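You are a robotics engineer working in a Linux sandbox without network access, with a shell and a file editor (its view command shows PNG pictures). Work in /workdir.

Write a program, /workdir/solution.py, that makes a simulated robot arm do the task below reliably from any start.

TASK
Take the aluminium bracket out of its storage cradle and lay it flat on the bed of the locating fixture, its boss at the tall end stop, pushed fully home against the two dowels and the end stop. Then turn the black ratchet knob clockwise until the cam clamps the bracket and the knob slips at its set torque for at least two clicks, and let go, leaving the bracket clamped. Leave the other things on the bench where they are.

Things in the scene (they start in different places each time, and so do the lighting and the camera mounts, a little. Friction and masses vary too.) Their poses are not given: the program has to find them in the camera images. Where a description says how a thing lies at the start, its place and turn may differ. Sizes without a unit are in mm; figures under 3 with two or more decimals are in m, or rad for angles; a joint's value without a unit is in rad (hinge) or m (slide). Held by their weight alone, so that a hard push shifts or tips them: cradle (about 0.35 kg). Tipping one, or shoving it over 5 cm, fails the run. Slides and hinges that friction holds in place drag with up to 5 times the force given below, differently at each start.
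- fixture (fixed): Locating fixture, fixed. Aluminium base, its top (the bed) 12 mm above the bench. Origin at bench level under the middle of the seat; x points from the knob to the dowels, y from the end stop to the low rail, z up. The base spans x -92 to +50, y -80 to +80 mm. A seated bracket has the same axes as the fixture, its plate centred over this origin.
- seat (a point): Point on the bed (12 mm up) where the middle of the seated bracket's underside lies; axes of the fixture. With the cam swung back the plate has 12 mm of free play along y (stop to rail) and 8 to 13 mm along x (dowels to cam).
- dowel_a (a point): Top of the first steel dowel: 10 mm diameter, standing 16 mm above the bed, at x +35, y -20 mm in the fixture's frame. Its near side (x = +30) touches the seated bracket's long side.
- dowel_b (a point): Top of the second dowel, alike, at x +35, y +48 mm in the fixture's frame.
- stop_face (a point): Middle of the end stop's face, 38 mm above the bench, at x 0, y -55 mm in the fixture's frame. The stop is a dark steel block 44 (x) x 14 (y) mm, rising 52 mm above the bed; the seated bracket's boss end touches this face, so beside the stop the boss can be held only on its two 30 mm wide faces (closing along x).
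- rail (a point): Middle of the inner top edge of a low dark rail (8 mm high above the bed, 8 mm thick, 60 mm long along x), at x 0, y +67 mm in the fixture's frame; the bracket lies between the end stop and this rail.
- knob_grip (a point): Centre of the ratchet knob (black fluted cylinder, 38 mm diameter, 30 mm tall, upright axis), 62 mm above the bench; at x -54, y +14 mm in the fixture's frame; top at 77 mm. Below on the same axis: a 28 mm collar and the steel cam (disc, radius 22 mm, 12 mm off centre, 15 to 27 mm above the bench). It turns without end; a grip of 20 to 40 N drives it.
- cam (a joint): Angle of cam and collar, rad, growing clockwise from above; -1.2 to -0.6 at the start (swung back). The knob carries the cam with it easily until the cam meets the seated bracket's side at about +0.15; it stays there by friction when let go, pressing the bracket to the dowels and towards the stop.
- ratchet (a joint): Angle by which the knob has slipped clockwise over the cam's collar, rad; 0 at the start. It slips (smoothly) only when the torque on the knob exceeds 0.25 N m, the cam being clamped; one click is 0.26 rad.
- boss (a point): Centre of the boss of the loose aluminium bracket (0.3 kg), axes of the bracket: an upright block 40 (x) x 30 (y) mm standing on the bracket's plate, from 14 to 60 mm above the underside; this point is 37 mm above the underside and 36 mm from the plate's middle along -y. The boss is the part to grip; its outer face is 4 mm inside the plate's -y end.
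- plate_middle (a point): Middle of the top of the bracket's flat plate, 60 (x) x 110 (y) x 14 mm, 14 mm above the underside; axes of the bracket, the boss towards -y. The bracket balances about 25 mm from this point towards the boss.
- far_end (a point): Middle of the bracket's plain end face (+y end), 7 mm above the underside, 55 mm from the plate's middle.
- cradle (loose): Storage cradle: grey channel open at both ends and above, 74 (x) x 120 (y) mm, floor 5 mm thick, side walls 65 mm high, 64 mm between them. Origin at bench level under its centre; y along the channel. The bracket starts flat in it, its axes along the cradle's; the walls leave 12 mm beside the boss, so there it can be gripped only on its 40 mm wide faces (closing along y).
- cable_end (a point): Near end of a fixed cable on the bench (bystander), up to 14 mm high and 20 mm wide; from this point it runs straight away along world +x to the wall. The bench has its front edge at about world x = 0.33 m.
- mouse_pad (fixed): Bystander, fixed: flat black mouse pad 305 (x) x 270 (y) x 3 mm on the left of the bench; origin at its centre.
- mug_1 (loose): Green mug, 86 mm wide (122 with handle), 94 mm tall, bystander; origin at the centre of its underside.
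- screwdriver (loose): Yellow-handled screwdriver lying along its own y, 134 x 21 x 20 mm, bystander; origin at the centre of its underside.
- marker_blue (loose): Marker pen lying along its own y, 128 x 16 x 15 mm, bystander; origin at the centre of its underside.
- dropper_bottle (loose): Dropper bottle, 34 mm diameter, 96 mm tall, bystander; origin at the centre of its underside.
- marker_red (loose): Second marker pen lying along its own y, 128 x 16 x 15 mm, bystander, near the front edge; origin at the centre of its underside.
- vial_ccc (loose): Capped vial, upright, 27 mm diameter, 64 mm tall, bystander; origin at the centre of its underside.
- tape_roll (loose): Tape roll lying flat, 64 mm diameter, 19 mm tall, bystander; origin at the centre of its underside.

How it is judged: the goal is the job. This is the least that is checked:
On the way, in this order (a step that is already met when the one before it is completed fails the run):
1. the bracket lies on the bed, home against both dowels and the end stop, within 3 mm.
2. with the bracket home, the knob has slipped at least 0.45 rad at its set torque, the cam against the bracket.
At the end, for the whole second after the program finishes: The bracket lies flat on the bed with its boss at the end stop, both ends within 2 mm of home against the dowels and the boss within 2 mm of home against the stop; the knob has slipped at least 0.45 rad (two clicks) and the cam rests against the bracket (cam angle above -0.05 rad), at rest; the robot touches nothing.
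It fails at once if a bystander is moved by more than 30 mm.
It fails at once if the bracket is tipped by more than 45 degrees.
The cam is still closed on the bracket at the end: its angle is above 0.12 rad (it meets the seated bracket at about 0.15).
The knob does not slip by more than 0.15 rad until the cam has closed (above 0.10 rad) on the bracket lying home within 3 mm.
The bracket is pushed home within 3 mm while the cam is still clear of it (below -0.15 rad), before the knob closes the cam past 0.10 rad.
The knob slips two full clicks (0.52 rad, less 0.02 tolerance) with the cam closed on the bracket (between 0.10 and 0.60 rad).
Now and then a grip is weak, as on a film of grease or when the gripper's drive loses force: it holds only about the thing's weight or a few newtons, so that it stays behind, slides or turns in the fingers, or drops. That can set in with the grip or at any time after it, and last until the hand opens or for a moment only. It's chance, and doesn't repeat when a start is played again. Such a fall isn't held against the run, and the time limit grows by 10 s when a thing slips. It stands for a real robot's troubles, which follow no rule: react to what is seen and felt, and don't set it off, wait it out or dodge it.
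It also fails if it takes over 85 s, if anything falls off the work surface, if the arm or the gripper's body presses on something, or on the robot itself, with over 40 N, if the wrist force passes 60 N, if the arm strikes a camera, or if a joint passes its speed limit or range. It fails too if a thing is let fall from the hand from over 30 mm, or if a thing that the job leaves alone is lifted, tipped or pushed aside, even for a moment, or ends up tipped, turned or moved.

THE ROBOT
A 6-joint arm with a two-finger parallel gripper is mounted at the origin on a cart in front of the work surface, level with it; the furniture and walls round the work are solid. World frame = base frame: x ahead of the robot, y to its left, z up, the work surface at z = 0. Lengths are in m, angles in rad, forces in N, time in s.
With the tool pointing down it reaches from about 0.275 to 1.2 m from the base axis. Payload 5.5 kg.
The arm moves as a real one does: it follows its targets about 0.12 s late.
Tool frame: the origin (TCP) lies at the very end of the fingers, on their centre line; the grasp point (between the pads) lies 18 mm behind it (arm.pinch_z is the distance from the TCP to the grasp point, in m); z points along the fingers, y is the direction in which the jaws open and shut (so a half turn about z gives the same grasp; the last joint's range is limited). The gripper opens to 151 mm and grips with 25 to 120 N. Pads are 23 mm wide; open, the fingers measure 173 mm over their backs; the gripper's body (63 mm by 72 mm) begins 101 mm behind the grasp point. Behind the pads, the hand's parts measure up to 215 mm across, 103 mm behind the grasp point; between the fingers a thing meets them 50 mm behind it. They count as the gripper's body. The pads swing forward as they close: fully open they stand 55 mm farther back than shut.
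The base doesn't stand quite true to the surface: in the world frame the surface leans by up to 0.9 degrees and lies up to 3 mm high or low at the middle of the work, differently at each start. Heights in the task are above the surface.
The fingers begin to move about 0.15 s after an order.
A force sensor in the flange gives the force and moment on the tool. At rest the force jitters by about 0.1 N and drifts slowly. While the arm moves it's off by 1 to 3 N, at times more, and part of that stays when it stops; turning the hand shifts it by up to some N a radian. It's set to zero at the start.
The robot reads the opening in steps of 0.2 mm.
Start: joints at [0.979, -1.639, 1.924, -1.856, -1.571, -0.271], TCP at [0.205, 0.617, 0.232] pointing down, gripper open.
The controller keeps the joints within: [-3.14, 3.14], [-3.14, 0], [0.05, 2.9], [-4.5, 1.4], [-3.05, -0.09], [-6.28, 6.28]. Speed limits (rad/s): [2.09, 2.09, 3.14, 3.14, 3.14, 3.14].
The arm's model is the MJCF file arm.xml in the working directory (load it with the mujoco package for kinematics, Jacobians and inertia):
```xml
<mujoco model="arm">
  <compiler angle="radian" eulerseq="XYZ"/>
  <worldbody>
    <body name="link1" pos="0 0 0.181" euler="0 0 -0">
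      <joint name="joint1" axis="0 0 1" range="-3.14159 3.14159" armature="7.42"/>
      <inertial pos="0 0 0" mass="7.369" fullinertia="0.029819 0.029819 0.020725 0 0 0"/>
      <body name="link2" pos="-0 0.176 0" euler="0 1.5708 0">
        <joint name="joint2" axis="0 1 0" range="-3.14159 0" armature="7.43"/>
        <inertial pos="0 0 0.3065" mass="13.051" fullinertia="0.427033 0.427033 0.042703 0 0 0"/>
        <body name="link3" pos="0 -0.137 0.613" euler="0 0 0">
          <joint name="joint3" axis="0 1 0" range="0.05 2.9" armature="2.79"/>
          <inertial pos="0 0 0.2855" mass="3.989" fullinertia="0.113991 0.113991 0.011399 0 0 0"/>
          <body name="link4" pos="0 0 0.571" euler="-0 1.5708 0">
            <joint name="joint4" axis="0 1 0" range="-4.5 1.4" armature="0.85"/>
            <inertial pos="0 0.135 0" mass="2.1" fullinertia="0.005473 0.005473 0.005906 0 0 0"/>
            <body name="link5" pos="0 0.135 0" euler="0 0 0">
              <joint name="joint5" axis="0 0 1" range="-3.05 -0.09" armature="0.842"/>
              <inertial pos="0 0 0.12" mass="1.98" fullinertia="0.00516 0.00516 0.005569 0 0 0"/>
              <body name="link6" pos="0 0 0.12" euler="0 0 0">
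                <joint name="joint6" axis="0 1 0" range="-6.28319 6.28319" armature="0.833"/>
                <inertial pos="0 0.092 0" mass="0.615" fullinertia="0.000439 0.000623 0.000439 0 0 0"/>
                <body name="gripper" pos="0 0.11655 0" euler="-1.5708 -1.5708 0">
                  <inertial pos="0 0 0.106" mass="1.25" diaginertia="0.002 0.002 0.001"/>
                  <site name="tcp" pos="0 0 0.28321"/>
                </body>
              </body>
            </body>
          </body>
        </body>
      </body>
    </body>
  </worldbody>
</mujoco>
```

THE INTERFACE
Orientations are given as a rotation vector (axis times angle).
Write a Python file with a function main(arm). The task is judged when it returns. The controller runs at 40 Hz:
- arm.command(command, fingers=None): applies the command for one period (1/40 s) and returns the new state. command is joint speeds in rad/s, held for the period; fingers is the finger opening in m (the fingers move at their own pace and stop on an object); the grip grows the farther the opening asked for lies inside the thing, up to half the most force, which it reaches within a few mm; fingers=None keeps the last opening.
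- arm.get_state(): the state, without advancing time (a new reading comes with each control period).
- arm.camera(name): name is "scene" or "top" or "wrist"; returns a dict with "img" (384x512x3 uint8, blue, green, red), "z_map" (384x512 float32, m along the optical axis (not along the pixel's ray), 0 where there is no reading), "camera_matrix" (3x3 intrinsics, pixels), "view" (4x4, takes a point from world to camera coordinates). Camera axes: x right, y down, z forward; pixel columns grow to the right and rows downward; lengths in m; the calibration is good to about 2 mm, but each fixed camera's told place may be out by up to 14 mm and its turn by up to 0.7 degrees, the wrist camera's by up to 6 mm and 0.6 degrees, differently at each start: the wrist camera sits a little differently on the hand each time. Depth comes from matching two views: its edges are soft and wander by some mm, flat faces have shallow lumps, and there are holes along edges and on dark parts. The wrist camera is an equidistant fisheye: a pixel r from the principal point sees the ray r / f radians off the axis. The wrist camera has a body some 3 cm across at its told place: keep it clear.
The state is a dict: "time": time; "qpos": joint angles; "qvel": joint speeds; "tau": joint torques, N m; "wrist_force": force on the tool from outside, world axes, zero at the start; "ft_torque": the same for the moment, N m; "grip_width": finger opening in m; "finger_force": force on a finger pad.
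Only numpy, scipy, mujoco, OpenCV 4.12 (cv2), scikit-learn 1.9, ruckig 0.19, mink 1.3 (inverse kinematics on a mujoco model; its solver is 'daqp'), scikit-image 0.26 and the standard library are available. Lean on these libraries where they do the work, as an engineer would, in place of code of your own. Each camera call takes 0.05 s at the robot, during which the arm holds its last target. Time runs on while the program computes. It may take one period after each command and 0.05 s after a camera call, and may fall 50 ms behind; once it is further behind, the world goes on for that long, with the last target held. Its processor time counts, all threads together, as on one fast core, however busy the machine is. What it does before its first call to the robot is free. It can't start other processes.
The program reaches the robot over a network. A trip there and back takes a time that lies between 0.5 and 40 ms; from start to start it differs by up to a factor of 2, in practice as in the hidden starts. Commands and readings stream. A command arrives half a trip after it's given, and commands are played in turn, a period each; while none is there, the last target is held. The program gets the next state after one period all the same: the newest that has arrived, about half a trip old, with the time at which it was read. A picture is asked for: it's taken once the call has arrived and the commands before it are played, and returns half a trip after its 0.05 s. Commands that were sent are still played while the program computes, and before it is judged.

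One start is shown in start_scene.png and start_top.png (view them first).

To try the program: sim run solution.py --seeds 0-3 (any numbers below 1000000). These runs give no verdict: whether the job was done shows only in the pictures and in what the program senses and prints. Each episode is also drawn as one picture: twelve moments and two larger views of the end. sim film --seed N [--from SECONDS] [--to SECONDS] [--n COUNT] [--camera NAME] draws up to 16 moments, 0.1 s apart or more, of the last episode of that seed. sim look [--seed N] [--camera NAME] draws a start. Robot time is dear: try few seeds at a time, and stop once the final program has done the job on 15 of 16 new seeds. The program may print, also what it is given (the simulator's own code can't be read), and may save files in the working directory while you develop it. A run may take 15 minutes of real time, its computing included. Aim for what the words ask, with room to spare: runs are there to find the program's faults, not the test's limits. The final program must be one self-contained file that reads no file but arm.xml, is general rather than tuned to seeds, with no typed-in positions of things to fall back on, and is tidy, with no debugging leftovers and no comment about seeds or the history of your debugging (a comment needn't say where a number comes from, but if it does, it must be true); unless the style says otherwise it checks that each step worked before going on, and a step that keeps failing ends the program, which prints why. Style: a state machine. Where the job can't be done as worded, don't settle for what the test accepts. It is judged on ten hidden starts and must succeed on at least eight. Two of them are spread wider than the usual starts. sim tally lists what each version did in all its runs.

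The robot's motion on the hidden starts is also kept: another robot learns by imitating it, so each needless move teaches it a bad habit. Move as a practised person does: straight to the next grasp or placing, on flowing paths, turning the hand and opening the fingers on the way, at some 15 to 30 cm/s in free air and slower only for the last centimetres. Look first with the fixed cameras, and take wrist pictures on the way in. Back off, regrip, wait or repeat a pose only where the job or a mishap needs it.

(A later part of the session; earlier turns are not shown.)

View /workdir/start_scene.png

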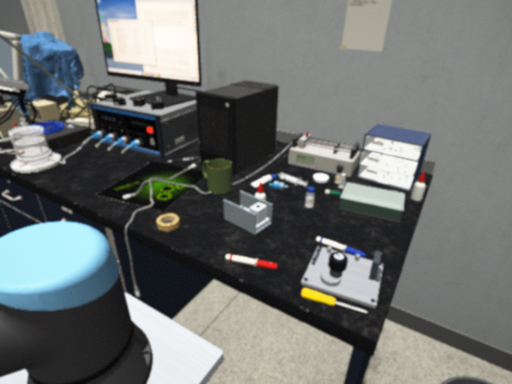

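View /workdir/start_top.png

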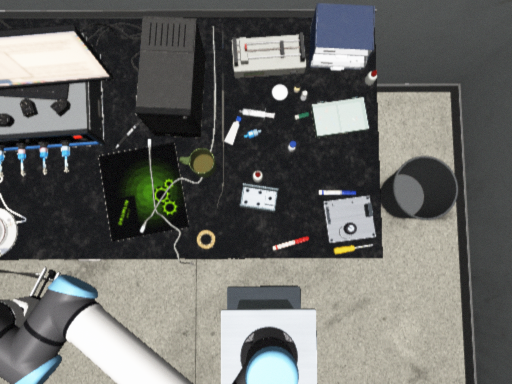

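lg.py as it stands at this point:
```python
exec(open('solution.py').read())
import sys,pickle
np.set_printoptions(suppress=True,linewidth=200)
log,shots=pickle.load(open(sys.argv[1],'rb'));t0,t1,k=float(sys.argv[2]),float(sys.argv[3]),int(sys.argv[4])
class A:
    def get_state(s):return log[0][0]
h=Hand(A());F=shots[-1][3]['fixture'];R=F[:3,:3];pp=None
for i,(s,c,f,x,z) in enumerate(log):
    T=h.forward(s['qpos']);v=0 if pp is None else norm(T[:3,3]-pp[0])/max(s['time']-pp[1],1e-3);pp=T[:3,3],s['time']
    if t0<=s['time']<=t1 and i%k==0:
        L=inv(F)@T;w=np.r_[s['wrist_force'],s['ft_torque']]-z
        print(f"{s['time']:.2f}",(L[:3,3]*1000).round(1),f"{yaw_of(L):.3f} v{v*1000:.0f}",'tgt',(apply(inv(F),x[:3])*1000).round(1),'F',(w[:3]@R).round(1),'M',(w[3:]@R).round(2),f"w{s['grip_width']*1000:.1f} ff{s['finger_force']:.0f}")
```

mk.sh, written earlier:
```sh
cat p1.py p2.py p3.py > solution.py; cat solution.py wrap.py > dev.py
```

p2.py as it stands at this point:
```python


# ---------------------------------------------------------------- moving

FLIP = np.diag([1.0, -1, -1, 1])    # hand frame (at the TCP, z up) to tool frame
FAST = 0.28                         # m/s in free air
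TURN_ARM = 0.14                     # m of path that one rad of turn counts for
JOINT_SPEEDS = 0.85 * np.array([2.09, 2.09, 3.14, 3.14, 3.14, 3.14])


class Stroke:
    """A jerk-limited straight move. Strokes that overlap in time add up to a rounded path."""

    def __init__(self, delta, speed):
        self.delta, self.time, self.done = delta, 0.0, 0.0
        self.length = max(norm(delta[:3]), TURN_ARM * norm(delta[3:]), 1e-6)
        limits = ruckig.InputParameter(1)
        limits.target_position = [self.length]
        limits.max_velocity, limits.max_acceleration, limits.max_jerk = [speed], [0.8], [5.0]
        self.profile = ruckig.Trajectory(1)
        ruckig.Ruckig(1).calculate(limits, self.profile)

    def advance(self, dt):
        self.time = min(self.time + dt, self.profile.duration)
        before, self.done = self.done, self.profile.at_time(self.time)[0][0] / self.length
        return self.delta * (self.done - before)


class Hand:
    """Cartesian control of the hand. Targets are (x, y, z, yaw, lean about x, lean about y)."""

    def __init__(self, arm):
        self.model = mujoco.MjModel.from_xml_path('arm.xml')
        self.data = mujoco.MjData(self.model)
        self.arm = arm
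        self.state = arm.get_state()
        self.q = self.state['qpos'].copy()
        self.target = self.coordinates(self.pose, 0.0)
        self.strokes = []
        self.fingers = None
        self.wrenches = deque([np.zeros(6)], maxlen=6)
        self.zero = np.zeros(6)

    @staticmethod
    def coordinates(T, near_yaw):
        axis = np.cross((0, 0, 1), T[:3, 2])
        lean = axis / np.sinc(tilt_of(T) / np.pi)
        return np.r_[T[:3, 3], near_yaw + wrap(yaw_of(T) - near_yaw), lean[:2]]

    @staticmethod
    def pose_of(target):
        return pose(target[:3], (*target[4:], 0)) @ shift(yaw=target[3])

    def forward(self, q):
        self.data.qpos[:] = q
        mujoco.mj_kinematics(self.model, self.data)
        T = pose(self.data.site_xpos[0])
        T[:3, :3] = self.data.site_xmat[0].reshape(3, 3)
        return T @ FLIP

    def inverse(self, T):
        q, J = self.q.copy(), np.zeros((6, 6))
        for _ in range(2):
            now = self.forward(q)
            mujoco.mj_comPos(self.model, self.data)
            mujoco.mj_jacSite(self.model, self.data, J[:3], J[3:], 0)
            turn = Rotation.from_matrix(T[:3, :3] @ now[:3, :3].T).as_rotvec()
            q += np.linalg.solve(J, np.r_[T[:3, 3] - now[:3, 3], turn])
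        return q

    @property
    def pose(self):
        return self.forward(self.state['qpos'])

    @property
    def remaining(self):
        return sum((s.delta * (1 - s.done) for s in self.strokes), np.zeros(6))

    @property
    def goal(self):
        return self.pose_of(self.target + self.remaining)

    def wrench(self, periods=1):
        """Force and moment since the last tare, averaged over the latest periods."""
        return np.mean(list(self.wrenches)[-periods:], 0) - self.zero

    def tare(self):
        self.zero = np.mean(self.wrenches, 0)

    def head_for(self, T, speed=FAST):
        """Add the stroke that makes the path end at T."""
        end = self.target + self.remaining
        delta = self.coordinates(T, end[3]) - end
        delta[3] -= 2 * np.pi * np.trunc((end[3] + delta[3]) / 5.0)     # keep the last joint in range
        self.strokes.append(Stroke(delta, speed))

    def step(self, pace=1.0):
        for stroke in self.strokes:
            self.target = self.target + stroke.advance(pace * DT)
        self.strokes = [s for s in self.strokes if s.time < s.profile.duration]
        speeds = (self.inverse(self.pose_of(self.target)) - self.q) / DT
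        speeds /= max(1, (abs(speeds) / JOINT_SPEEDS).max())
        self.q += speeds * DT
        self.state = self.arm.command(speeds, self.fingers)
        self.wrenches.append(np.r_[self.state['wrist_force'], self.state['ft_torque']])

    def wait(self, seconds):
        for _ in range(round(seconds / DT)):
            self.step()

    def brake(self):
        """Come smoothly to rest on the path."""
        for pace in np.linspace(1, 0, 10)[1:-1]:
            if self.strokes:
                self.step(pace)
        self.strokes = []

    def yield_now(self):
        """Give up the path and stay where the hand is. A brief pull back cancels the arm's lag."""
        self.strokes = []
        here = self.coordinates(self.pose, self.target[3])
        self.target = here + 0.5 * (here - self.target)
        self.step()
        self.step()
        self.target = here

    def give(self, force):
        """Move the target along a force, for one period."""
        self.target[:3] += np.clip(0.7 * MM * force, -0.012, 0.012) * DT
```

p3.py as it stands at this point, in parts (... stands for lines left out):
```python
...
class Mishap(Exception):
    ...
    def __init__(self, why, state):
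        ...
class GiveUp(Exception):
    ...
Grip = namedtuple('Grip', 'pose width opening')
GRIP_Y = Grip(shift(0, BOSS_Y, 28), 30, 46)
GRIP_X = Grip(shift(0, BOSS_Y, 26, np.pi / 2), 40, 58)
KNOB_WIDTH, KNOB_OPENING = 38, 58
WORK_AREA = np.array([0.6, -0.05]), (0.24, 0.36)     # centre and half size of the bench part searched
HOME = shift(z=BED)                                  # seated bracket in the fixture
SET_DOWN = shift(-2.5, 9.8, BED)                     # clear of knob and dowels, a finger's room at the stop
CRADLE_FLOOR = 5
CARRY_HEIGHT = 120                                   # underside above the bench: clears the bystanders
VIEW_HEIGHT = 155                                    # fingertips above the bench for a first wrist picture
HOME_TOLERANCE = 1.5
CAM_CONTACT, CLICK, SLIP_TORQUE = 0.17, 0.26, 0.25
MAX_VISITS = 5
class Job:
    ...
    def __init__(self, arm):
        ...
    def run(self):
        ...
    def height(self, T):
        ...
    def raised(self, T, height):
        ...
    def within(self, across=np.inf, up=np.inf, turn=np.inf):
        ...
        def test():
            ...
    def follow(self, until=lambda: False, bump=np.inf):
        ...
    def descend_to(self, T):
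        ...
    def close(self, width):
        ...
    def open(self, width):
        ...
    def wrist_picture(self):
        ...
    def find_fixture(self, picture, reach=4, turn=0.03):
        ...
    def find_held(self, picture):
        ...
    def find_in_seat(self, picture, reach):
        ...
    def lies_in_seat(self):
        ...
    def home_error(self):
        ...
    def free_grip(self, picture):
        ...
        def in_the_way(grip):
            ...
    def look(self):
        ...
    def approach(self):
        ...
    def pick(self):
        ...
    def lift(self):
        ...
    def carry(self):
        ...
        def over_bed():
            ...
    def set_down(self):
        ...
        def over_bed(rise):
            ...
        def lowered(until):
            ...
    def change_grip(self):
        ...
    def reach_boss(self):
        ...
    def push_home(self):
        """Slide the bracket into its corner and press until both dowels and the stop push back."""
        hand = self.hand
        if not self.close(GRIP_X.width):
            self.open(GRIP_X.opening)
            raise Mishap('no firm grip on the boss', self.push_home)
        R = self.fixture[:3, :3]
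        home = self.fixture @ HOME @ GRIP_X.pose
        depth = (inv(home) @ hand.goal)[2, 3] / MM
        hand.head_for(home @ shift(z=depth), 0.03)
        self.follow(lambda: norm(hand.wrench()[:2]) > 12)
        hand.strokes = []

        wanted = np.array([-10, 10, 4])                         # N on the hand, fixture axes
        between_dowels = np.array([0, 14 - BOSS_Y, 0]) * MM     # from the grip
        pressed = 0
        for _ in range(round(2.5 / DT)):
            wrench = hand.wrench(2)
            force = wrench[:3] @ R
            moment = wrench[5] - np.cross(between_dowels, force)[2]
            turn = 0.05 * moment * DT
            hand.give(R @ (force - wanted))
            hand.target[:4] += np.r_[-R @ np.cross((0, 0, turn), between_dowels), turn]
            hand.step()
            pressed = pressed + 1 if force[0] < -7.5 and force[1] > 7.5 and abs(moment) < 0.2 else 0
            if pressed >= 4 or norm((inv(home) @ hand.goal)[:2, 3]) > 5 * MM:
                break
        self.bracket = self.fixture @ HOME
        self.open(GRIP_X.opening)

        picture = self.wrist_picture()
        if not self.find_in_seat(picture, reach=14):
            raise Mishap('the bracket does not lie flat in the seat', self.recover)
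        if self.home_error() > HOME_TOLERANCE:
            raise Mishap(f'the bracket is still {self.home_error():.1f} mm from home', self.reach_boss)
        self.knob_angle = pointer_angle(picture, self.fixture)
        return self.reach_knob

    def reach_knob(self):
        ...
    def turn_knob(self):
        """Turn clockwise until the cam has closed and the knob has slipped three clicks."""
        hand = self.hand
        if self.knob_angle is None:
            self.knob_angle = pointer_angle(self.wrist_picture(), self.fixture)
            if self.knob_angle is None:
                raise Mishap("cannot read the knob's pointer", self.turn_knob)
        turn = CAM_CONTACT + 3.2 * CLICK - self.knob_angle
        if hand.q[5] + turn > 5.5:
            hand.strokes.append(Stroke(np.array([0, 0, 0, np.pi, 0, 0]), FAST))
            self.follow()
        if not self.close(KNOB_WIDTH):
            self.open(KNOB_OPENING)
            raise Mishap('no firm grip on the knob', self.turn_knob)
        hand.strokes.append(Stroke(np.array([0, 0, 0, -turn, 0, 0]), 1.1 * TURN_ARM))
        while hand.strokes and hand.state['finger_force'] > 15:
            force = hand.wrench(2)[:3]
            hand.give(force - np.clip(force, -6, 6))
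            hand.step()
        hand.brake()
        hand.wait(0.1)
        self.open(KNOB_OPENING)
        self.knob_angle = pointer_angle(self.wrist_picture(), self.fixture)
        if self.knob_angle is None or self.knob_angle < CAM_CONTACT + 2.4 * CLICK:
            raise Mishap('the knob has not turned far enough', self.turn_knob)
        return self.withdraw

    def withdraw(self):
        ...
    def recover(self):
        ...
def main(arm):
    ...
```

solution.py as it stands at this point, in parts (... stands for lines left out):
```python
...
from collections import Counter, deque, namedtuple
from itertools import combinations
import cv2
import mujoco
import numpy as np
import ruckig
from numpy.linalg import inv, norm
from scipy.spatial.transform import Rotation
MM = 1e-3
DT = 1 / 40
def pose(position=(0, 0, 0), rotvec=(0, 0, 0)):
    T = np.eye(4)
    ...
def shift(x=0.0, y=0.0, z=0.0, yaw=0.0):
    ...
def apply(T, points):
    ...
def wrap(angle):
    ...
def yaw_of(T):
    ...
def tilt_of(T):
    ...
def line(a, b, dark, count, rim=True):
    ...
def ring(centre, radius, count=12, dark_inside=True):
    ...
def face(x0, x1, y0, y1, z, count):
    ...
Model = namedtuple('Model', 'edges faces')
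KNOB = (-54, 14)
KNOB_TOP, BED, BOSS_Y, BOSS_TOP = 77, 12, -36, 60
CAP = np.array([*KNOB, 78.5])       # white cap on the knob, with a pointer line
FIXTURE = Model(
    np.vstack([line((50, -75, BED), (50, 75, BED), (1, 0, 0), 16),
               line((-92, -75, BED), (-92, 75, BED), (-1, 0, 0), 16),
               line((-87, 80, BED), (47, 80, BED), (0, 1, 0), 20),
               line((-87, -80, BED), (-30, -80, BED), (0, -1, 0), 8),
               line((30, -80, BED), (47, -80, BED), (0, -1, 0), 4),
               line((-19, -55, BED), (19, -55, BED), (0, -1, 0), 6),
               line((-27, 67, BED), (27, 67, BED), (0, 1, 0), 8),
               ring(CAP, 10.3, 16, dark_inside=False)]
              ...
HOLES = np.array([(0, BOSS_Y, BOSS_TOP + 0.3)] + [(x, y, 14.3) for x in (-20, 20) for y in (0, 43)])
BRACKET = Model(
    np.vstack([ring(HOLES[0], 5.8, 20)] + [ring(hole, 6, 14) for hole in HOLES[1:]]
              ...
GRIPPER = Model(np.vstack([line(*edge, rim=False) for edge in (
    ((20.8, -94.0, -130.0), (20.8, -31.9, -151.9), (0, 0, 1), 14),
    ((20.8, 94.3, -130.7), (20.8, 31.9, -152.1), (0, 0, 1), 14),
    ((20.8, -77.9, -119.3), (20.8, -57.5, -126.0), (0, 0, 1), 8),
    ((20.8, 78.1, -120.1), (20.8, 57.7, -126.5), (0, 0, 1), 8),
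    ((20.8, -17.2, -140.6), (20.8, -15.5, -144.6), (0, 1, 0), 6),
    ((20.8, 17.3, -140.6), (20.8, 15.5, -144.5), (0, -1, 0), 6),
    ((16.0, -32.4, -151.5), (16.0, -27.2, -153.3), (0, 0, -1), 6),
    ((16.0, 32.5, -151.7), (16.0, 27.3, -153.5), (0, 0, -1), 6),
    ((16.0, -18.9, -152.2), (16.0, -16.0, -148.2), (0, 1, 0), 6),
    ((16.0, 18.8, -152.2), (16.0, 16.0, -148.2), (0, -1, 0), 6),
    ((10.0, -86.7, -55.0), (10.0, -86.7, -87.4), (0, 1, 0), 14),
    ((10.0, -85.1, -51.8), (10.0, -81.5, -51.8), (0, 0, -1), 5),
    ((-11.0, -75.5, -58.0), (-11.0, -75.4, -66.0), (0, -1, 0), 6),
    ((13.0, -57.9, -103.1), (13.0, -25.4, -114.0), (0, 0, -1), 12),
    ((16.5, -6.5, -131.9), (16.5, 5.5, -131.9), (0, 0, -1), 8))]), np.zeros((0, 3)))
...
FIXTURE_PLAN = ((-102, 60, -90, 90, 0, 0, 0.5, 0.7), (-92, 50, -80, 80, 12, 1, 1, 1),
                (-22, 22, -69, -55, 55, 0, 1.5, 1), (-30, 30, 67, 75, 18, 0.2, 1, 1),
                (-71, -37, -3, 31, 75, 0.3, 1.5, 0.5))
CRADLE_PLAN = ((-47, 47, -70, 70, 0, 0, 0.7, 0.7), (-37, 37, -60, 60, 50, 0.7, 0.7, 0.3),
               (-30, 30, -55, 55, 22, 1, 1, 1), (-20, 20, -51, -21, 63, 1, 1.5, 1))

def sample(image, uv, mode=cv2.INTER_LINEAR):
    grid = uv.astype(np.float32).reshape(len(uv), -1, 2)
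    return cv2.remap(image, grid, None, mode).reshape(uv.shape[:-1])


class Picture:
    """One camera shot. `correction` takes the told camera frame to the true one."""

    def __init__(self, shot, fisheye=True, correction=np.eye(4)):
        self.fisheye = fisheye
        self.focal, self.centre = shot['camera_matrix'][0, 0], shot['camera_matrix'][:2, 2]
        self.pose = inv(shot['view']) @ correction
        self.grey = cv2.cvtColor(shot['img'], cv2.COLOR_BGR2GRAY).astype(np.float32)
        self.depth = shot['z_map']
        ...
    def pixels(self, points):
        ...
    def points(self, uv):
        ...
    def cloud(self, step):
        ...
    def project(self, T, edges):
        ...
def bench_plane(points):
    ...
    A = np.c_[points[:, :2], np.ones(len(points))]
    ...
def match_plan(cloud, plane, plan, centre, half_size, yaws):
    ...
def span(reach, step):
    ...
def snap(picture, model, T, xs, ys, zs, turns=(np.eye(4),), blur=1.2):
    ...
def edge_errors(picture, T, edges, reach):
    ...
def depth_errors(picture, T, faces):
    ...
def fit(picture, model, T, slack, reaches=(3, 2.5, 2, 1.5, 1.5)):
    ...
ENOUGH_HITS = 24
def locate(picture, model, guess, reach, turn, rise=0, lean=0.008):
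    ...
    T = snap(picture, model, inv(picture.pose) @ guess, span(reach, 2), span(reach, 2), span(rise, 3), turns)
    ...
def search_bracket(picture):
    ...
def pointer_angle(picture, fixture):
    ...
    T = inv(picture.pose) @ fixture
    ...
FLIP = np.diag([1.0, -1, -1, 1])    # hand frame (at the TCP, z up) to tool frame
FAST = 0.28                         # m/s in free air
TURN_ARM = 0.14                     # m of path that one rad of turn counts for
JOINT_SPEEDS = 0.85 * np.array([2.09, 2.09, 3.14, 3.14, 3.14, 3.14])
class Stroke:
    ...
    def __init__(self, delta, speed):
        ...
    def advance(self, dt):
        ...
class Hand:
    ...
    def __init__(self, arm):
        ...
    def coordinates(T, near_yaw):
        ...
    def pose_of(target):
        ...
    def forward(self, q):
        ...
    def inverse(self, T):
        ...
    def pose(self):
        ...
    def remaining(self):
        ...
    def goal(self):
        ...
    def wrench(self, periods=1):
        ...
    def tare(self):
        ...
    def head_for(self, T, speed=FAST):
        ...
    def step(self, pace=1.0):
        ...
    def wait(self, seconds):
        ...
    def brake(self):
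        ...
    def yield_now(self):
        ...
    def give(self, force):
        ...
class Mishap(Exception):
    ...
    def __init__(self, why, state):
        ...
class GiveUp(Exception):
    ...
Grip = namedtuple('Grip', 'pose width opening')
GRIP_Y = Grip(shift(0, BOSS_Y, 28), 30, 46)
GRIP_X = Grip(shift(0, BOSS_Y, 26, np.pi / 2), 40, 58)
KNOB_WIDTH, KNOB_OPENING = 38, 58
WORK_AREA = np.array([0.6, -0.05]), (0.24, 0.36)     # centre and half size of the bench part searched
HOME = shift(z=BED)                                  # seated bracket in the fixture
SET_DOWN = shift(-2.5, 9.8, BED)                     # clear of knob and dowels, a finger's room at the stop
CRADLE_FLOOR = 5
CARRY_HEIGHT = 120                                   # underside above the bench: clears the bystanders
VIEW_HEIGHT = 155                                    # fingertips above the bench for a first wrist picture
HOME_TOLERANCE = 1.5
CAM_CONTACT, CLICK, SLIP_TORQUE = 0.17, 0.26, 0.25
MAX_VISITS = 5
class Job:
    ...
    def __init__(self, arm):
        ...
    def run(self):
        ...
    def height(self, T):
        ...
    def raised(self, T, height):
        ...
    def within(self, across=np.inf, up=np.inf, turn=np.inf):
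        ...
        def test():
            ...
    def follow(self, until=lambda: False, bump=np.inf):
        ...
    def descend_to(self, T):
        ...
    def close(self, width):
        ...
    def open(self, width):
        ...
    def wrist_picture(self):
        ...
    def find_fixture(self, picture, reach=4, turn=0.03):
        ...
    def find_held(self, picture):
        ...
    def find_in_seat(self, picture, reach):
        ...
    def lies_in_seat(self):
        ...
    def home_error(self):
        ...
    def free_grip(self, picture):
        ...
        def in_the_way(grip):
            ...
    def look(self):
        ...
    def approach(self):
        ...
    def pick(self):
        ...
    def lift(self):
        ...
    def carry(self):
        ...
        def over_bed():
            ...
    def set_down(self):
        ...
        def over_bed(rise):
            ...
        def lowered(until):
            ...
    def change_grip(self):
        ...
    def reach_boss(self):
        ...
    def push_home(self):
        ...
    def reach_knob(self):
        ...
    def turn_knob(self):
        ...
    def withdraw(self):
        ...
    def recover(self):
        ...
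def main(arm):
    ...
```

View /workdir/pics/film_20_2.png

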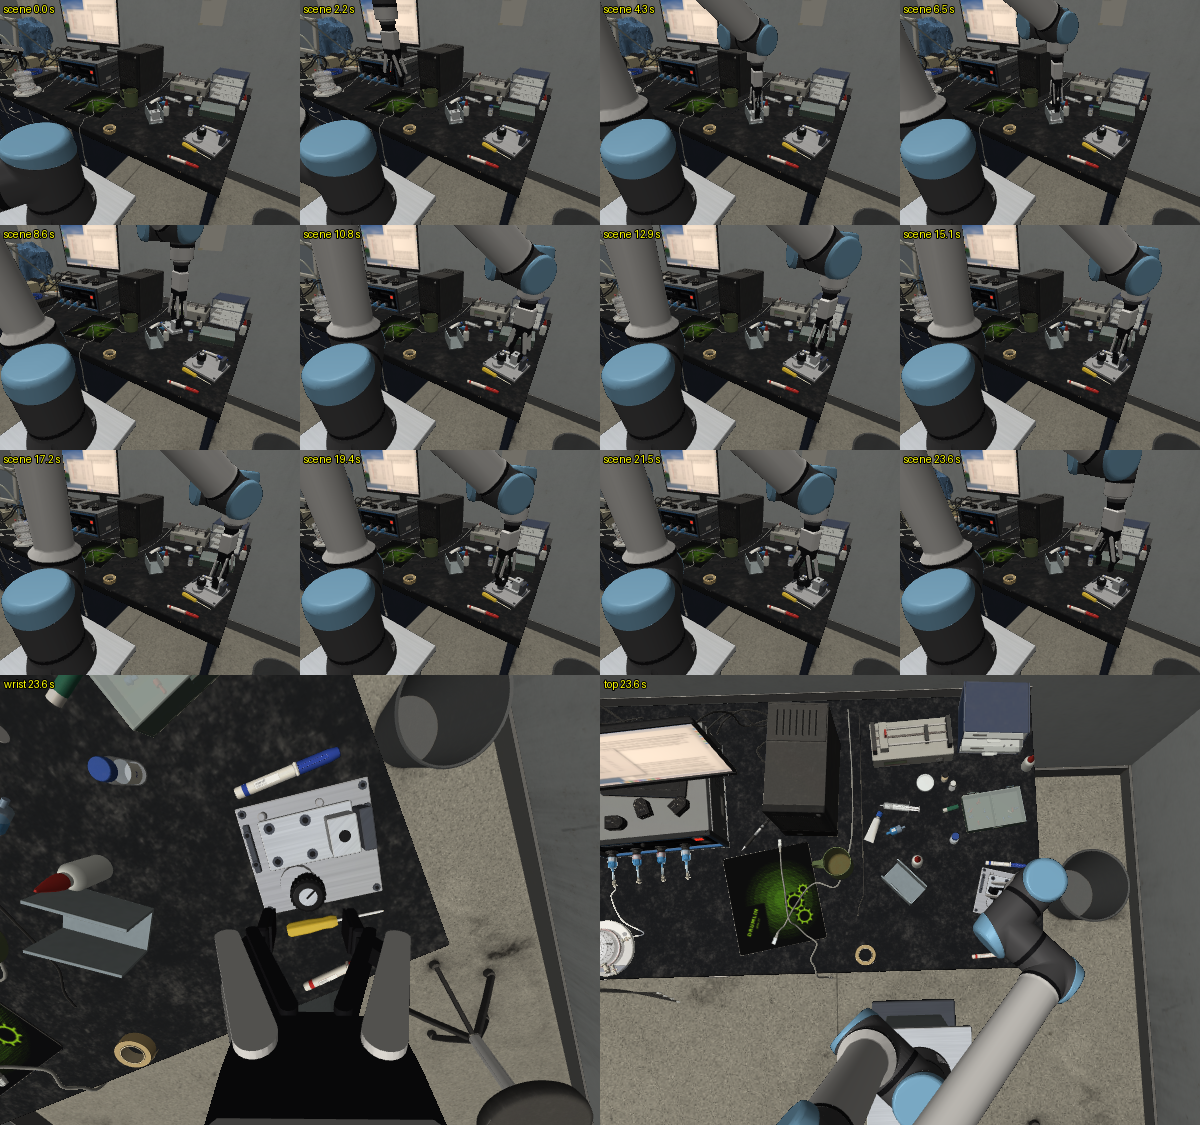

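```bash
cd /workdir; python lg.py logs/21887992.pkl 5.05 5.3 1; cat > cam.py <<'E'
exec(open('solution.py').read())
import sys,pickle
def camang(pic,F):
    T=inv(pic.pose)@F;best=[]
    g=np.stack(np.meshgrid(span(36,1),span(36,1)),-1).reshape(-1,2);g=g[norm(g,axis=1)<36]
    _,e=depth_errors(pic,T,np.c_[g+KNOB,np.full(len(g),27)]*MM);x=g[:,0]+KNOB[0]
    on=abs(e)<.003;off=e<-.008;use=x<-33
    A=span(1.5,.01);s=[np.sum(use&np.where(norm(g-12*np.array([np.sin(a),np.cos(a)]),axis=1)<22,off,on)) for a in A];return A[np.argmin(s)]
for f in sys.argv[1:]:
    log,shots=pickle.load(open(f,'rb'));j=shots[-1][3];o=[]
    for n,c,s,_ in shots[-4:]:
        pic=Picture(c,True,j['correction']);F=locate(pic,FIXTURE,j['fixture'],4,.03)
        if F is None: o.append('-');continue
        a=pointer_angle(pic,F);o.append(f"t{s['time']:.0f} cam {camang(pic,F):.2f} ptr {a if a is None else round(a,2)}")
    print(f,o)
E
python cam.py logs/22111042.pkl logs/22132021.pkl; python lg.py logs/22132021.pkl 19 21.3 6
```

```text
5.07 [ -9.5 255.   37.6] 0.863 v21 tgt [ -9.2 255.1  45.6] F [ 0.  -0.2 -5.1] M [-0.04 -0.04  0.01] w27.9 ff61
5.09 [ -9.7 255.   38.5] 0.863 v33 tgt [ -9.3 255.1  48.7] F [-0.5  0.4 -5.5] M [-0.03  0.01  0.  ] w27.9 ff61
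5.12 [ -9.8 255.   39.7] 0.863 v49 tgt [ -9.3 255.1  52.4] F [-1.   0.  -5.5] M [-0.04 -0.03  0.01] w27.9 ff61
5.14 [ -9.9 255.   41.3] 0.863 v66 tgt [ -9.3 255.2  56.5] F [-1.  -0.7 -7.3] M [-0.06 -0.05 -0.02] w27.9 ff61
5.17 [ -9.9 255.1  43.4] 0.863 v84 tgt [ -9.3 255.2  61.1] F [-0.6 -1.8 -5.4] M [-0.05 -0.05 -0.01] w28.3 ff48
5.19 [ -9.9 255.1  46. ] 0.863 v103 tgt [ -9.3 255.3  66. ] F [-0.3 -1.4 -4.8] M [-0.02 -0.05  0.01] w28.3 ff46
5.22 [ -9.9 255.1  49. ] 0.863 v121 tgt [ -9.4 255.3  71.2] F [ 1.3  0.1 -8.7] M [-0.09 -0.22  0.  ] w27.3 ff68
5.24 [-10.  255.1  52.4] 0.863 v137 tgt [ -9.4 255.4  76.5] F [ 0.6 -0.1 -5.9] M [-0.04 -0.06 -0.  ] w27.3 ff68
5.27 [-10.  255.2  56.4] 0.863 v156 tgt [ -9.4 255.4  82. ] F [ 1.2 -0.6 -5.3] M [-0.02 -0.04 -0.02] w27.3 ff68
5.29 [ -9.9 255.2  60.7] 0.863 v172 tgt [ -9.5 255.5  87.5] F [ 0.7  0.2 -5.7] M [-0.02 -0.06 -0.01] w27.3 ff68
logs/22111042.pkl ['t10 cam -1.15 ptr -1.2', 't12 cam -1.15 ptr -1.18', 't17 cam 0.32 ptr 0.96', 't18 cam 0.16 ptr 0.97']
logs/22132021.pkl ['t12 cam -0.72 ptr -0.81', 't17 cam -0.75 ptr -0.8', 't21 cam 0.21 ptr 0.97', 't22 cam 0.19 ptr 0.96']
19.09 [-53.8  13.9  53.6] 1.571 v3 tgt [-54.   14.   53.8] F [-2.3  1.2  6.8] M [ 0.63  0.79 -0.01] w34.8 ff60
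19.24 [-53.9  14.   53.8] 1.558 v2 tgt [-54.   14.   53.9] F [ 2.4 -1.2 -1.7] M [-0.2  -1.03  0.09] w34.8 ff61
19.39 [-53.9  14.   53.8] 1.471 v1 tgt [-54.   14.   53.9] F [ 3.1 -1.1 -3.1] M [-0.27 -1.1   0.1 ] w34.8 ff61
19.54 [-54.   14.   53.8] 1.321 v1 tgt [-54.   14.   53.9] F [ 1.8 -0.9 -2.8] M [-0.24 -0.96  0.09] w34.8 ff61
19.69 [-54.   14.   53.8] 1.158 v1 tgt [-54.   14.   53.9] F [ 1.8 -2.8 -2.1] M [-0.17 -0.76  0.08] w34.8 ff61
19.84 [-54.   14.1  53.8] 0.993 v0 tgt [-54.   14.   53.9] F [ 0.8 -2.6 -0.9] M [-0.11 -0.6   0.06] w34.8 ff62
19.99 [-54.   14.1  53.8] 0.828 v0 tgt [-54.   14.   53.9] F [ 0.6 -2.4 -1.2] M [ 0.01 -0.38  0.09] w34.8 ff62
20.14 [-54.1  14.1  53.8] 0.664 v1 tgt [-54.   14.   53.9] F [ 0.4 -0.6  0.1] M [ 0.13 -0.21  0.09] w34.8 ff62
20.29 [-54.3  14.2  53.8] 0.499 v1 tgt [-54.   14.   53.9] F [-3.7 -1.6  3. ] M [0.38 1.11 0.63] w34.8 ff62
20.44 [-54.3  14.2  53.7] 0.334 v1 tgt [-54.   14.   53.9] F [-3.9  0.3  4.5] M [0.52 1.23 0.65] w34.8 ff62
20.59 [-54.3  14.2  53.7] 0.169 v1 tgt [-54.   14.   53.9] F [-4.6  0.6  4. ] M [0.73 1.34 0.64] w34.8 ff62
20.74 [-54.3  14.3  53.8] 0.004 v1 tgt [-54.   14.   53.9] F [-5.4  1.2  5.2] M [0.93 1.4  0.63] w34.8 ff62
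20.89 [-54.3  14.3  53.7] -0.143 v1 tgt [-54.   14.   53.9] F [-5.1  0.8  4.6] M [1.11 1.42 0.63] w34.8 ff62
21.04 [-54.3  14.3  53.7] -0.212 v1 tgt [-54.   14.   53.9] F [-5.5  3.   4.9] M [1.18 1.4  0.62] w34.8 ff62
21.19 [-54.3  14.3  53.7] -0.224 v0 tgt [-54.   14.   53.9] F [-5.4  2.2  4.5] M [1.19 1.39 0.62] w34.8 ff62
```

```bash
cd /workdir; python - <<'E'
def edit(f,*prs):
    s=open(f).read()
    for a,b in prs:
        assert s.count(a)==1,a
        s=s.replace(a,b)
    open(f,'w').write(s)
edit('p2.py',('0.7 * MM * force, -0.012, 0.012','0.3 * MM * force, -0.008, 0.008'))
edit('p3.py',('hand.head_for(home @ shift(z=depth), 0.03)','hand.head_for(self.fixture @ HOME @ shift(0.6, -0.6, depth) @ GRIP_X.pose, 0.03)'),
('norm(hand.wrench()[:2]) > 12','norm(hand.wrench()[:2]) > 8'),
('force[0] < -7.5 and force[1] > 7.5','force[0] < -7 and force[1] > 7'),
('2.4 * CLICK','2.6 * CLICK'))
E
cat > slips.py <<'E'
import pickle,sys,numpy as np
for f in sys.argv[1:]:
    log,_=pickle.load(open(f,'rb'));ff=np.array([l[0]['finger_force'] for l in log]);w=np.array([l[0]['grip_width'] for l in log]);c=np.array([l[2] or 1 for l in log]);t=[l[0]['time'] for l in log]
    ev=[i for i in range(8,len(log)-8) if ff[i]<54 and all(c[i-5:i+1]<w[i-5]-.004) and w[i-5]<.043 and w[i]>.02]
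    last=-9
    for i in ev:
        if i-last>30: print(f,round(t[i],2),'ff',ff[i-2:i+22].round().astype(int).tolist(),'w',(w[i-2:i+22:3]*1000).round(1).tolist())
        last=i
E
sh mk.sh; mkdir -p old; mv logs/* old/; sim run dev.py --seeds 4-11 | grep -v drawn | awk '/^ +[0-9.]+ s  /{printf "%s@%s ",$3,$1;next}{print}'; python slips.py logs/*
```

```text
seed 4: ran (18.67 s, 0.24 s of it while the program computed)
  peaks (forces smoothed over 0.04 s; joint_speed as a share of its limit): {'wrist_N': 20.02, 'joint_speed': 0.63}
  printed:
look@0.0 approach@0.0 pick@3.3 lift@4.8 carry@5.7 set_down@6.4 change_grip@8.5 reach_boss@9.8 push_home@10.7 reach_knob@12.0 turn_knob@13.8 withdraw@16.4     Done: bracket 0.2 mm from home, knob slipped 3.0 clicks.
    log logs/22219605.pkl
seed 5: ran (19.91 s, 0.26 s of it while the program computed)
  peaks (forces smoothed over 0.04 s; joint_speed as a share of its limit): {'wrist_N': 15.34, 'joint_speed': 0.63}
  printed:
look@0.0 approach@0.0 pick@3.9 lift@5.3 carry@6.2 set_down@7.1 change_grip@9.2 reach_boss@10.6 push_home@11.5 reach_knob@13.3 turn_knob@15.1 withdraw@17.6     Done: bracket 0.1 mm from home, knob slipped 3.0 clicks.
    log logs/22218301.pkl
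seed 6: ran (18.71 s, 0.29 s of it while the program computed)
  peaks (forces smoothed over 0.04 s; joint_speed as a share of its limit): {'wrist_N': 17.35, 'joint_speed': 0.63}
  printed:
look@0.0 approach@0.0 pick@2.8 lift@4.2 carry@5.1 set_down@6.4 change_grip@8.5 reach_boss@9.9 push_home@10.8 reach_knob@12.2 turn_knob@13.9 withdraw@16.5     Done: bracket 0.1 mm from home, knob slipped 3.3 clicks.
    log logs/22220042.pkl
seed 7: ran (20.06 s, 0.2 s of it while the program computed)
  peaks (forces smoothed over 0.04 s; joint_speed as a share of its limit): {'wrist_N': 15.24, 'joint_speed': 0.63}
  printed:
look@0.0 approach@0.0 pick@3.7 lift@5.0 carry@6.0 set_down@7.0 change_grip@9.2 reach_boss@10.5 push_home@11.5 reach_knob@13.2 turn_knob@15.0 withdraw@17.8     Done: bracket 0.1 mm from home, knob slipped 3.3 clicks.
    log logs/22218890.pkl
seed 8: ran (19.34 s, 0.23 s of it while the program computed)
  peaks (forces smoothed over 0.04 s; joint_speed as a share of its limit): {'wrist_N': 22.42, 'joint_speed': 0.63}
  printed:
look@0.0 approach@0.0 pick@3.2 lift@4.6 carry@5.5 set_down@6.3 change_grip@8.4 reach_boss@9.7 push_home@10.6 reach_knob@12.4 turn_knob@14.1 withdraw@17.1     Done: bracket 0.2 mm from home, knob slipped 3.3 clicks.
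    log logs/22258160.pkl
seed 9: ran (20.9 s, 0.19 s of it while the program computed)
  peaks (forces smoothed over 0.04 s; joint_speed as a share of its limit): {'wrist_N': 17.67, 'joint_speed': 0.63}
  printed:
look@0.0 approach@0.0 pick@4.1 lift@5.5 carry@6.5 set_down@7.7 change_grip@9.8 reach_boss@11.1 push_home@12.0 reach_knob@14.3 turn_knob@16.0 withdraw@18.7     Done: bracket 0.1 mm from home, knob slipped 3.3 clicks.
    log logs/22259820.pkl
seed 10: ran (18.65 s, 0.17 s of it while the program computed)
  peaks (forces smoothed over 0.04 s; joint_speed as a share of its limit): {'wrist_N': 18.64, 'joint_speed': 0.63}
  printed:
look@0.0 approach@0.0 pick@3.1 lift@4.5 carry@5.4 set_down@6.4 change_grip@8.5 reach_boss@9.8 push_home@10.7 reach_knob@12.1 turn_knob@13.8 withdraw@16.4     Done: bracket 0.1 mm from home, knob slipped 3.1 clicks.
    log logs/22255859.pkl
seed 11: ran (20.33 s, 0.19 s of it while the program computed)
  peaks (forces smoothed over 0.04 s; joint_speed as a share of its limit): {'wrist_N': 17.78, 'joint_speed': 0.63}
  printed:
look@0.0 approach@0.0 pick@3.4 lift@4.8 carry@5.7 set_down@7.1 change_grip@8.9 reach_boss@10.3 push_home@11.2 reach_knob@13.4 turn_knob@15.1 withdraw@18.1     Done: bracket 0.2 mm from home, knob slipped 3.0 clicks.
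    log logs/22263122.pkl
8 run
```

```bash
cd /workdir; python lg.py logs/22263122.pkl 7.6 9 2; cat >> wrap.py <<'E'
_notes=[]
_fit=fit
def fit(p,m,*a,**k):
    T,h=_fit(p,m,*a,**k);_notes.append(('F' if m is FIXTURE else 'B' if m is BRACKET else 'G' if m is GRIPPER else 'k')+str(h));return T,h
_mp=match_plan
def match_plan(*a):
    c,T=_mp(*a);_notes.append(f'c{c:.3f}');return c,T
_lis=Job.lies_in_seat
def _l(self):
    T=inv(self.fixture@HOME)@self.bracket;_notes.append('seat(%.1f %.1f %.1f yaw%.3f tilt%.3f)'%(*T[:3,3]/MM,yaw_of(T),tilt_of(T)));return _lis(self)
Job.lies_in_seat=_l
_fh=Job.find_held
def _f(self,p):
    r=_fh(self,p);_notes.append('held(%.1f %.1f %.1f t%.3f)'%(*self.in_hand[:3,3]/MM,tilt_of(self.in_hand)));return r
Job.find_held=_f
_m2=main
def main(arm):
    try:_m2(arm)
    finally:print(' '.join(_notes[:70]))
E
cat > tq.py <<'E'
import pickle,sys,numpy as np
for f in sys.argv[1:]:
    log,_=pickle.load(open(f,'rb'));tz=np.array([l[0]['ft_torque'][2]-l[4][5] for l in log]);print(f,'max tz',tz[-130:].max().round(2),'Fmax',max(np.linalg.norm(l[0]['wrist_force']-l[4][:3]) for l in log).round(1))
E
python tq.py logs/*; python cam.py logs/*; python lg.py logs/22259820.pkl 12.6 14.4 3
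```

```text
7.62 [ -1.8 -25.7 121.5] -0.005 v148 tgt [ -2.1 -25.8 101.1] F [-1.2 -0.7  1. ] M [ 0.08  0.08 -0.02] w28.1 ff60
7.67 [ -2.  -25.7 113.8] -0.002 v156 tgt [ -2.1 -25.8  93.1] F [-1.6  0.9  1.1] M [0.1  0.07 0.02] w28.1 ff60
7.72 [ -2.1 -25.7 105.9] -0.001 v158 tgt [ -2.2 -25.8  85.2] F [-0.1 -0.8 -0.3] M [ 0.1   0.07 -0.03] w28.1 ff60
7.78 [ -2.2 -25.7  97.9] -0.001 v159 tgt [ -2.2 -25.8  78.1] F [ 0.4 -1.3  1.2] M [ 0.09  0.08 -0.01] w28.1 ff60
7.89 [ -2.7 -25.6  82.5] -0.000 v94 tgt [ -2.2 -25.8  72.2] F [-2.1 -0.2 -1.9] M [ 0.14  0.2  -0.01] w28.1 ff60
7.94 [ -2.7 -25.6  78.7] -0.000 v76 tgt [ -2.3 -25.8  67.5] F [-1.6  0.1  0.7] M [0.11 0.05 0.01] w28.1 ff60
7.99 [ -2.4 -25.7  74.6] -0.000 v84 tgt [ -2.3 -25.8  63.7] F [-0.3 -0.4  0.5] M [ 0.09  0.04 -0.01] w28.1 ff60
8.04 [ -2.5 -25.7  70.3] 0.000 v86 tgt [ -2.4 -25.7  60.7] F [-0.1 -0.4 -0.3] M [ 0.09  0.04 -0.02] w28.1 ff60
8.09 [ -2.6 -25.7  66.3] 0.000 v77 tgt [ -2.4 -25.7  58.3] F [ 0.   0.1 -0.1] M [0.1  0.05 0.01] w28.1 ff60
8.14 [ -2.7 -25.6  62.9] 0.000 v65 tgt [ -2.5 -25.6  56.1] F [ 1.  -0.1 -1.6] M [ 0.08  0.07 -0.01] w28.1 ff60
8.19 [ -2.7 -25.6  60. ] 0.000 v55 tgt [ -2.5 -25.6  53.8] F [-0.  -0.2 -0.5] M [ 0.09  0.08 -0.  ] w28.1 ff60
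8.24 [ -2.8 -25.5  57.5] 0.000 v49 tgt [ -2.6 -25.5  51.6] F [-0.5 -1.   0.1] M [ 0.1   0.08 -0.01] w28.1 ff60
8.29 [ -2.8 -25.5  55.1] 0.000 v47 tgt [ -2.6 -25.5  49.3] F [ 0.9 -0.9  0.3] M [ 0.1   0.07 -0.03] w28.1 ff60
8.34 [ -2.8 -25.5  52.8] 0.000 v45 tgt [ -2.7 -25.5  47.1] F [-0.4 -0.6 -0.1] M [ 0.12  0.09 -0.01] w28.1 ff60
8.39 [ -2.9 -25.4  50.5] 0.001 v45 tgt [ -2.8 -25.4  44.8] F [-1.1 -1.   0.3] M [ 0.11  0.09 -0.  ] w28.1 ff60
8.44 [ -2.9 -25.4  48.3] 0.001 v45 tgt [ -2.8 -25.4  42.9] F [-1.2 -1.1 -0.2] M [ 0.12  0.1  -0.01] w28.1 ff60
8.49 [ -3.  -25.3  46.1] 0.001 v44 tgt [ -2.8 -25.3  41.7] F [ 0.5  0.2 -0.6] M [ 0.11  0.1  -0.  ] w28.1 ff60
8.54 [ -3.1 -25.3  44.1] 0.001 v37 tgt [ -2.8 -25.3  41. ] F [-0.7 -0.6 -1.3] M [0.1  0.12 0.  ] w28.1 ff60
8.59 [ -3.2 -25.2  42.6] 0.001 v29 tgt [ -2.8 -25.3  40.4] F [-1.2  0.1 -0.7] M [0.13 0.13 0.01] w28.1 ff60
8.64 [ -3.2 -25.2  41.5] 0.001 v20 tgt [ -2.8 -25.3  39.8] F [-0.9  0.4 -0.8] M [ 0.11  0.13 -0.  ] w28.1 ff60
8.69 [ -2.9 -25.3  40.9] 0.001 v13 tgt [ -3.3 -25.1  41.9] F [-3.4  2.6 17.1] M [ 0.74  1.3  -0.03] w28.1 ff63
8.74 [ -2.5 -25.5  41. ] 0.001 v7 tgt [ -3.2 -25.2  41.1] F [-2.2  0.5  9.6] M [ 0.24  0.72 -0.04] w28.1 ff62
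8.79 [ -2.9 -25.4  41.2] 0.001 v8 tgt [ -3.2 -25.2  41.1] F [-0.8 -0.3  2.4] M [-0.02  0.04 -0.  ] w28.1 ff61
8.84 [ -3.  -25.3  41.2] 0.001 v4 tgt [ -3.2 -25.2  41.1] F [-0.6 -0.4  3.2] M [-0.02  0.   -0.01] w28.1 ff61
8.89 [ -3.  -25.3  41.2] 0.001 v1 tgt [ -3.2 -25.2  41.1] F [-1.2 -1.   1.1] M [ 0.01  0.06 -0.01] w28.9 ff42
8.94 [ -3.2 -25.2  41. ] 0.001 v2 tgt [ -3.2 -25.2  41.1] F [-0.6 -0.3  2.4] M [ 0.16  0.12 -0.  ] w32.8 ff0
8.99 [ -3.2 -25.2  41.1] 0.001 v1 tgt [ -3.2 -25.2  41.2] F [-0.6 -0.5  2.8] M [0.15 0.09 0.02] w33.0 ff0
logs/22218301.pkl max tz 1.06 Fmax 35.8
logs/22218890.pkl max tz 0.47 Fmax 37.6
logs/22219605.pkl max tz 0.95 Fmax 33.4
logs/22220042.pkl max tz 0.41 Fmax 36.8
logs/22255859.pkl max tz 1.0 Fmax 33.4
logs/22258160.pkl max tz 0.23 Fmax 34.4
logs/22259820.pkl max tz 0.33 Fmax 37.3
logs/22263122.pkl max tz 1.06 Fmax 40.6
logs/22218301.pkl ['t11 cam -0.58 ptr -0.62', 't13 cam -0.60 ptr -0.62', 't18 cam 0.21 ptr 0.94', 't19 cam 0.18 ptr 0.94']
logs/22218890.pkl ['t11 cam -0.87 ptr -0.95', 't13 cam -0.85 ptr -0.94', 't18 cam 0.25 ptr 1.02', 't19 cam 0.25 ptr 1.01']
logs/22219605.pkl ['t10 cam -0.61 ptr -0.73', 't12 cam -0.63 ptr -0.73', 't16 cam 0.30 ptr 0.94', 't17 cam 0.25 ptr 0.94']
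logs/22220042.pkl ['t10 cam -0.50 ptr -0.62', 't12 cam -0.55 ptr -0.62', 't17 cam 0.19 ptr 1.03', 't17 cam 0.15 ptr 1.02']
logs/22255859.pkl ['t10 cam -0.72 ptr -0.77', 't12 cam -0.69 ptr -0.75', 't16 cam 0.19 ptr 0.97', 't17 cam 0.17 ptr 0.97']
logs/22258160.pkl ['t10 cam -0.95 ptr -1.1', 't12 cam -1.05 ptr -1.1', 't17 cam 0.27 ptr 1.03', 't18 cam 0.16 ptr 1.02']
logs/22259820.pkl ['t11 cam -0.61 ptr -0.71', 't14 cam -0.67 ptr -0.7', 't19 cam 0.19 ptr 1.02', 't20 cam 0.24 ptr 1.02']
logs/22263122.pkl ['t10 cam -0.90 ptr -1.05', 't13 cam -0.97 ptr -1.04', 't18 cam 0.17 ptr 0.95', 't19 cam 0.16 ptr 0.95']
12.62 [ -2.9 -26.5  38.8] 1.580 v18 tgt [ -2.1 -29.5  38.5] F [-0.2  3.2  4.9] M [ 0.49  0.24 -0.01] w38.4 ff63
12.69 [ -2.4 -28.1  38.7] 1.580 v25 tgt [ -1.4 -31.6  38.5] F [-0.  2.  5.] M [0.44 0.21 0.  ] w38.4 ff63
12.77 [ -1.7 -30.1  38.8] 1.580 v29 tgt [ -0.7 -33.7  38.5] F [-0.6  1.5  3.9] M [ 0.42  0.19 -0.02] w38.4 ff63
12.84 [ -1.  -32.2  38.8] 1.579 v30 tgt [ -0.  -35.6  38.5] F [-1.   1.6  4.2] M [ 0.41  0.2  -0.01] w38.4 ff63
12.92 [ -0.3 -34.2  38.8] 1.579 v26 tgt [  0.2 -36.2  38.5] F [-0.6  0.9  5.2] M [0.35 0.16 0.  ] w38.4 ff63
12.99 [  0.2 -35.5  38.8] 1.579 v14 tgt [  0.3 -36.4  38.5] F [-2.4  1.5  6.7] M [0.63 0.83 0.1 ] w38.4 ff63
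13.07 [  0.3 -35.9  38.7] 1.579 v1 tgt [  0.5 -36.6  38.6] F [-6.9  7.5 14. ] M [2.61 2.5  0.14] w38.4 ff64
13.14 [  0.3 -36.   38.8] 1.579 v1 tgt [  0.5 -36.6  38.8] F [-8.1  9.  14.6] M [3.23 2.97 0.15] w38.4 ff64
13.22 [  0.3 -36.   38.8] 1.578 v1 tgt [  0.5 -36.6  39. ] F [-6.3  8.  10.4] M [3.01 2.24 0.23] w38.4 ff64
13.29 [  0.3 -36.   38.8] 1.577 v1 tgt [  0.6 -36.7  39.2] F [-3.7  7.2  4.7] M [2.56 1.19 0.32] w38.4 ff63
13.37 [  0.2 -36.   38.9] 1.577 v1 tgt [  0.7 -36.7  39.2] F [-3.5  6.6  3. ] M [2.39 0.96 0.37] w38.4 ff63
13.44 [  0.3 -36.   38.9] 1.577 v1 tgt [  0.9 -36.8  39.2] F [-4.6  7.2  4.5] M [2.64 1.5  0.35] w38.4 ff63
13.52 [  0.3 -36.   38.9] 1.577 v1 tgt [  1.  -36.9  39.2] F [-7.1  8.1  7.6] M [3.09 2.48 0.31] w38.4 ff63
13.59 [  0.4 -36.   38.9] 1.577 v1 tgt [  1.1 -36.9  39.3] F [-8.8  9.2  9.4] M [3.37 3.11 0.26] w38.4 ff63
13.67 [  0.4 -36.   38.9] 1.577 v1 tgt [  1.1 -36.9  39.4] F [-8.7  9.4  8.4] M [3.39 3.01 0.3 ] w38.4 ff63
13.74 [  0.4 -36.   38.9] 1.577 v0 tgt [  1.1 -36.9  39.5] F [-7.2  8.4  5.2] M [3.14 2.53 0.36] w38.4 ff63
13.82 [  0.4 -36.1  38.9] 1.576 v0 tgt [  1.1 -37.   39.5] F [-6.2  8.   3.1] M [2.96 2.13 0.43] w38.4 ff63
13.89 [  0.4 -36.1  38.9] 1.576 v0 tgt [  1.2 -37.   39.5] F [-6.6  7.8  3.4] M [3.   2.23 0.48] w38.4 ff63
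13.97 [  0.4 -36.1  38.9] 1.576 v1 tgt [  1.3 -37.1  39.5] F [-7.7  8.6  5.5] M [3.24 2.78 0.46] w38.4 ff63
14.04 [  0.4 -36.1  38.9] 1.576 v2 tgt [  1.4 -37.1  39.5] F [-9.3  9.4  7.1] M [3.5  3.33 0.41] w38.4 ff63
14.12 [  0.4 -36.1  38.9] 1.576 v1 tgt [  1.4 -37.1  39.5] F [-9.9  9.5  6.9] M [3.58 3.51 0.39] w38.4 ff63
14.19 [  0.4 -36.1  38.9] 1.576 v0 tgt [  1.4 -37.1  39.5] F [-9.5  9.7  6.8] M [3.59 3.47 0.4 ] w38.4 ff63
14.27 [  0.5 -36.2  38.9] 1.576 v7 tgt [  1.4 -37.1  39.5] F [-1.3  0.8 -1. ] M [ 0.01  0.07 -0.02] w42.2 ff0
```

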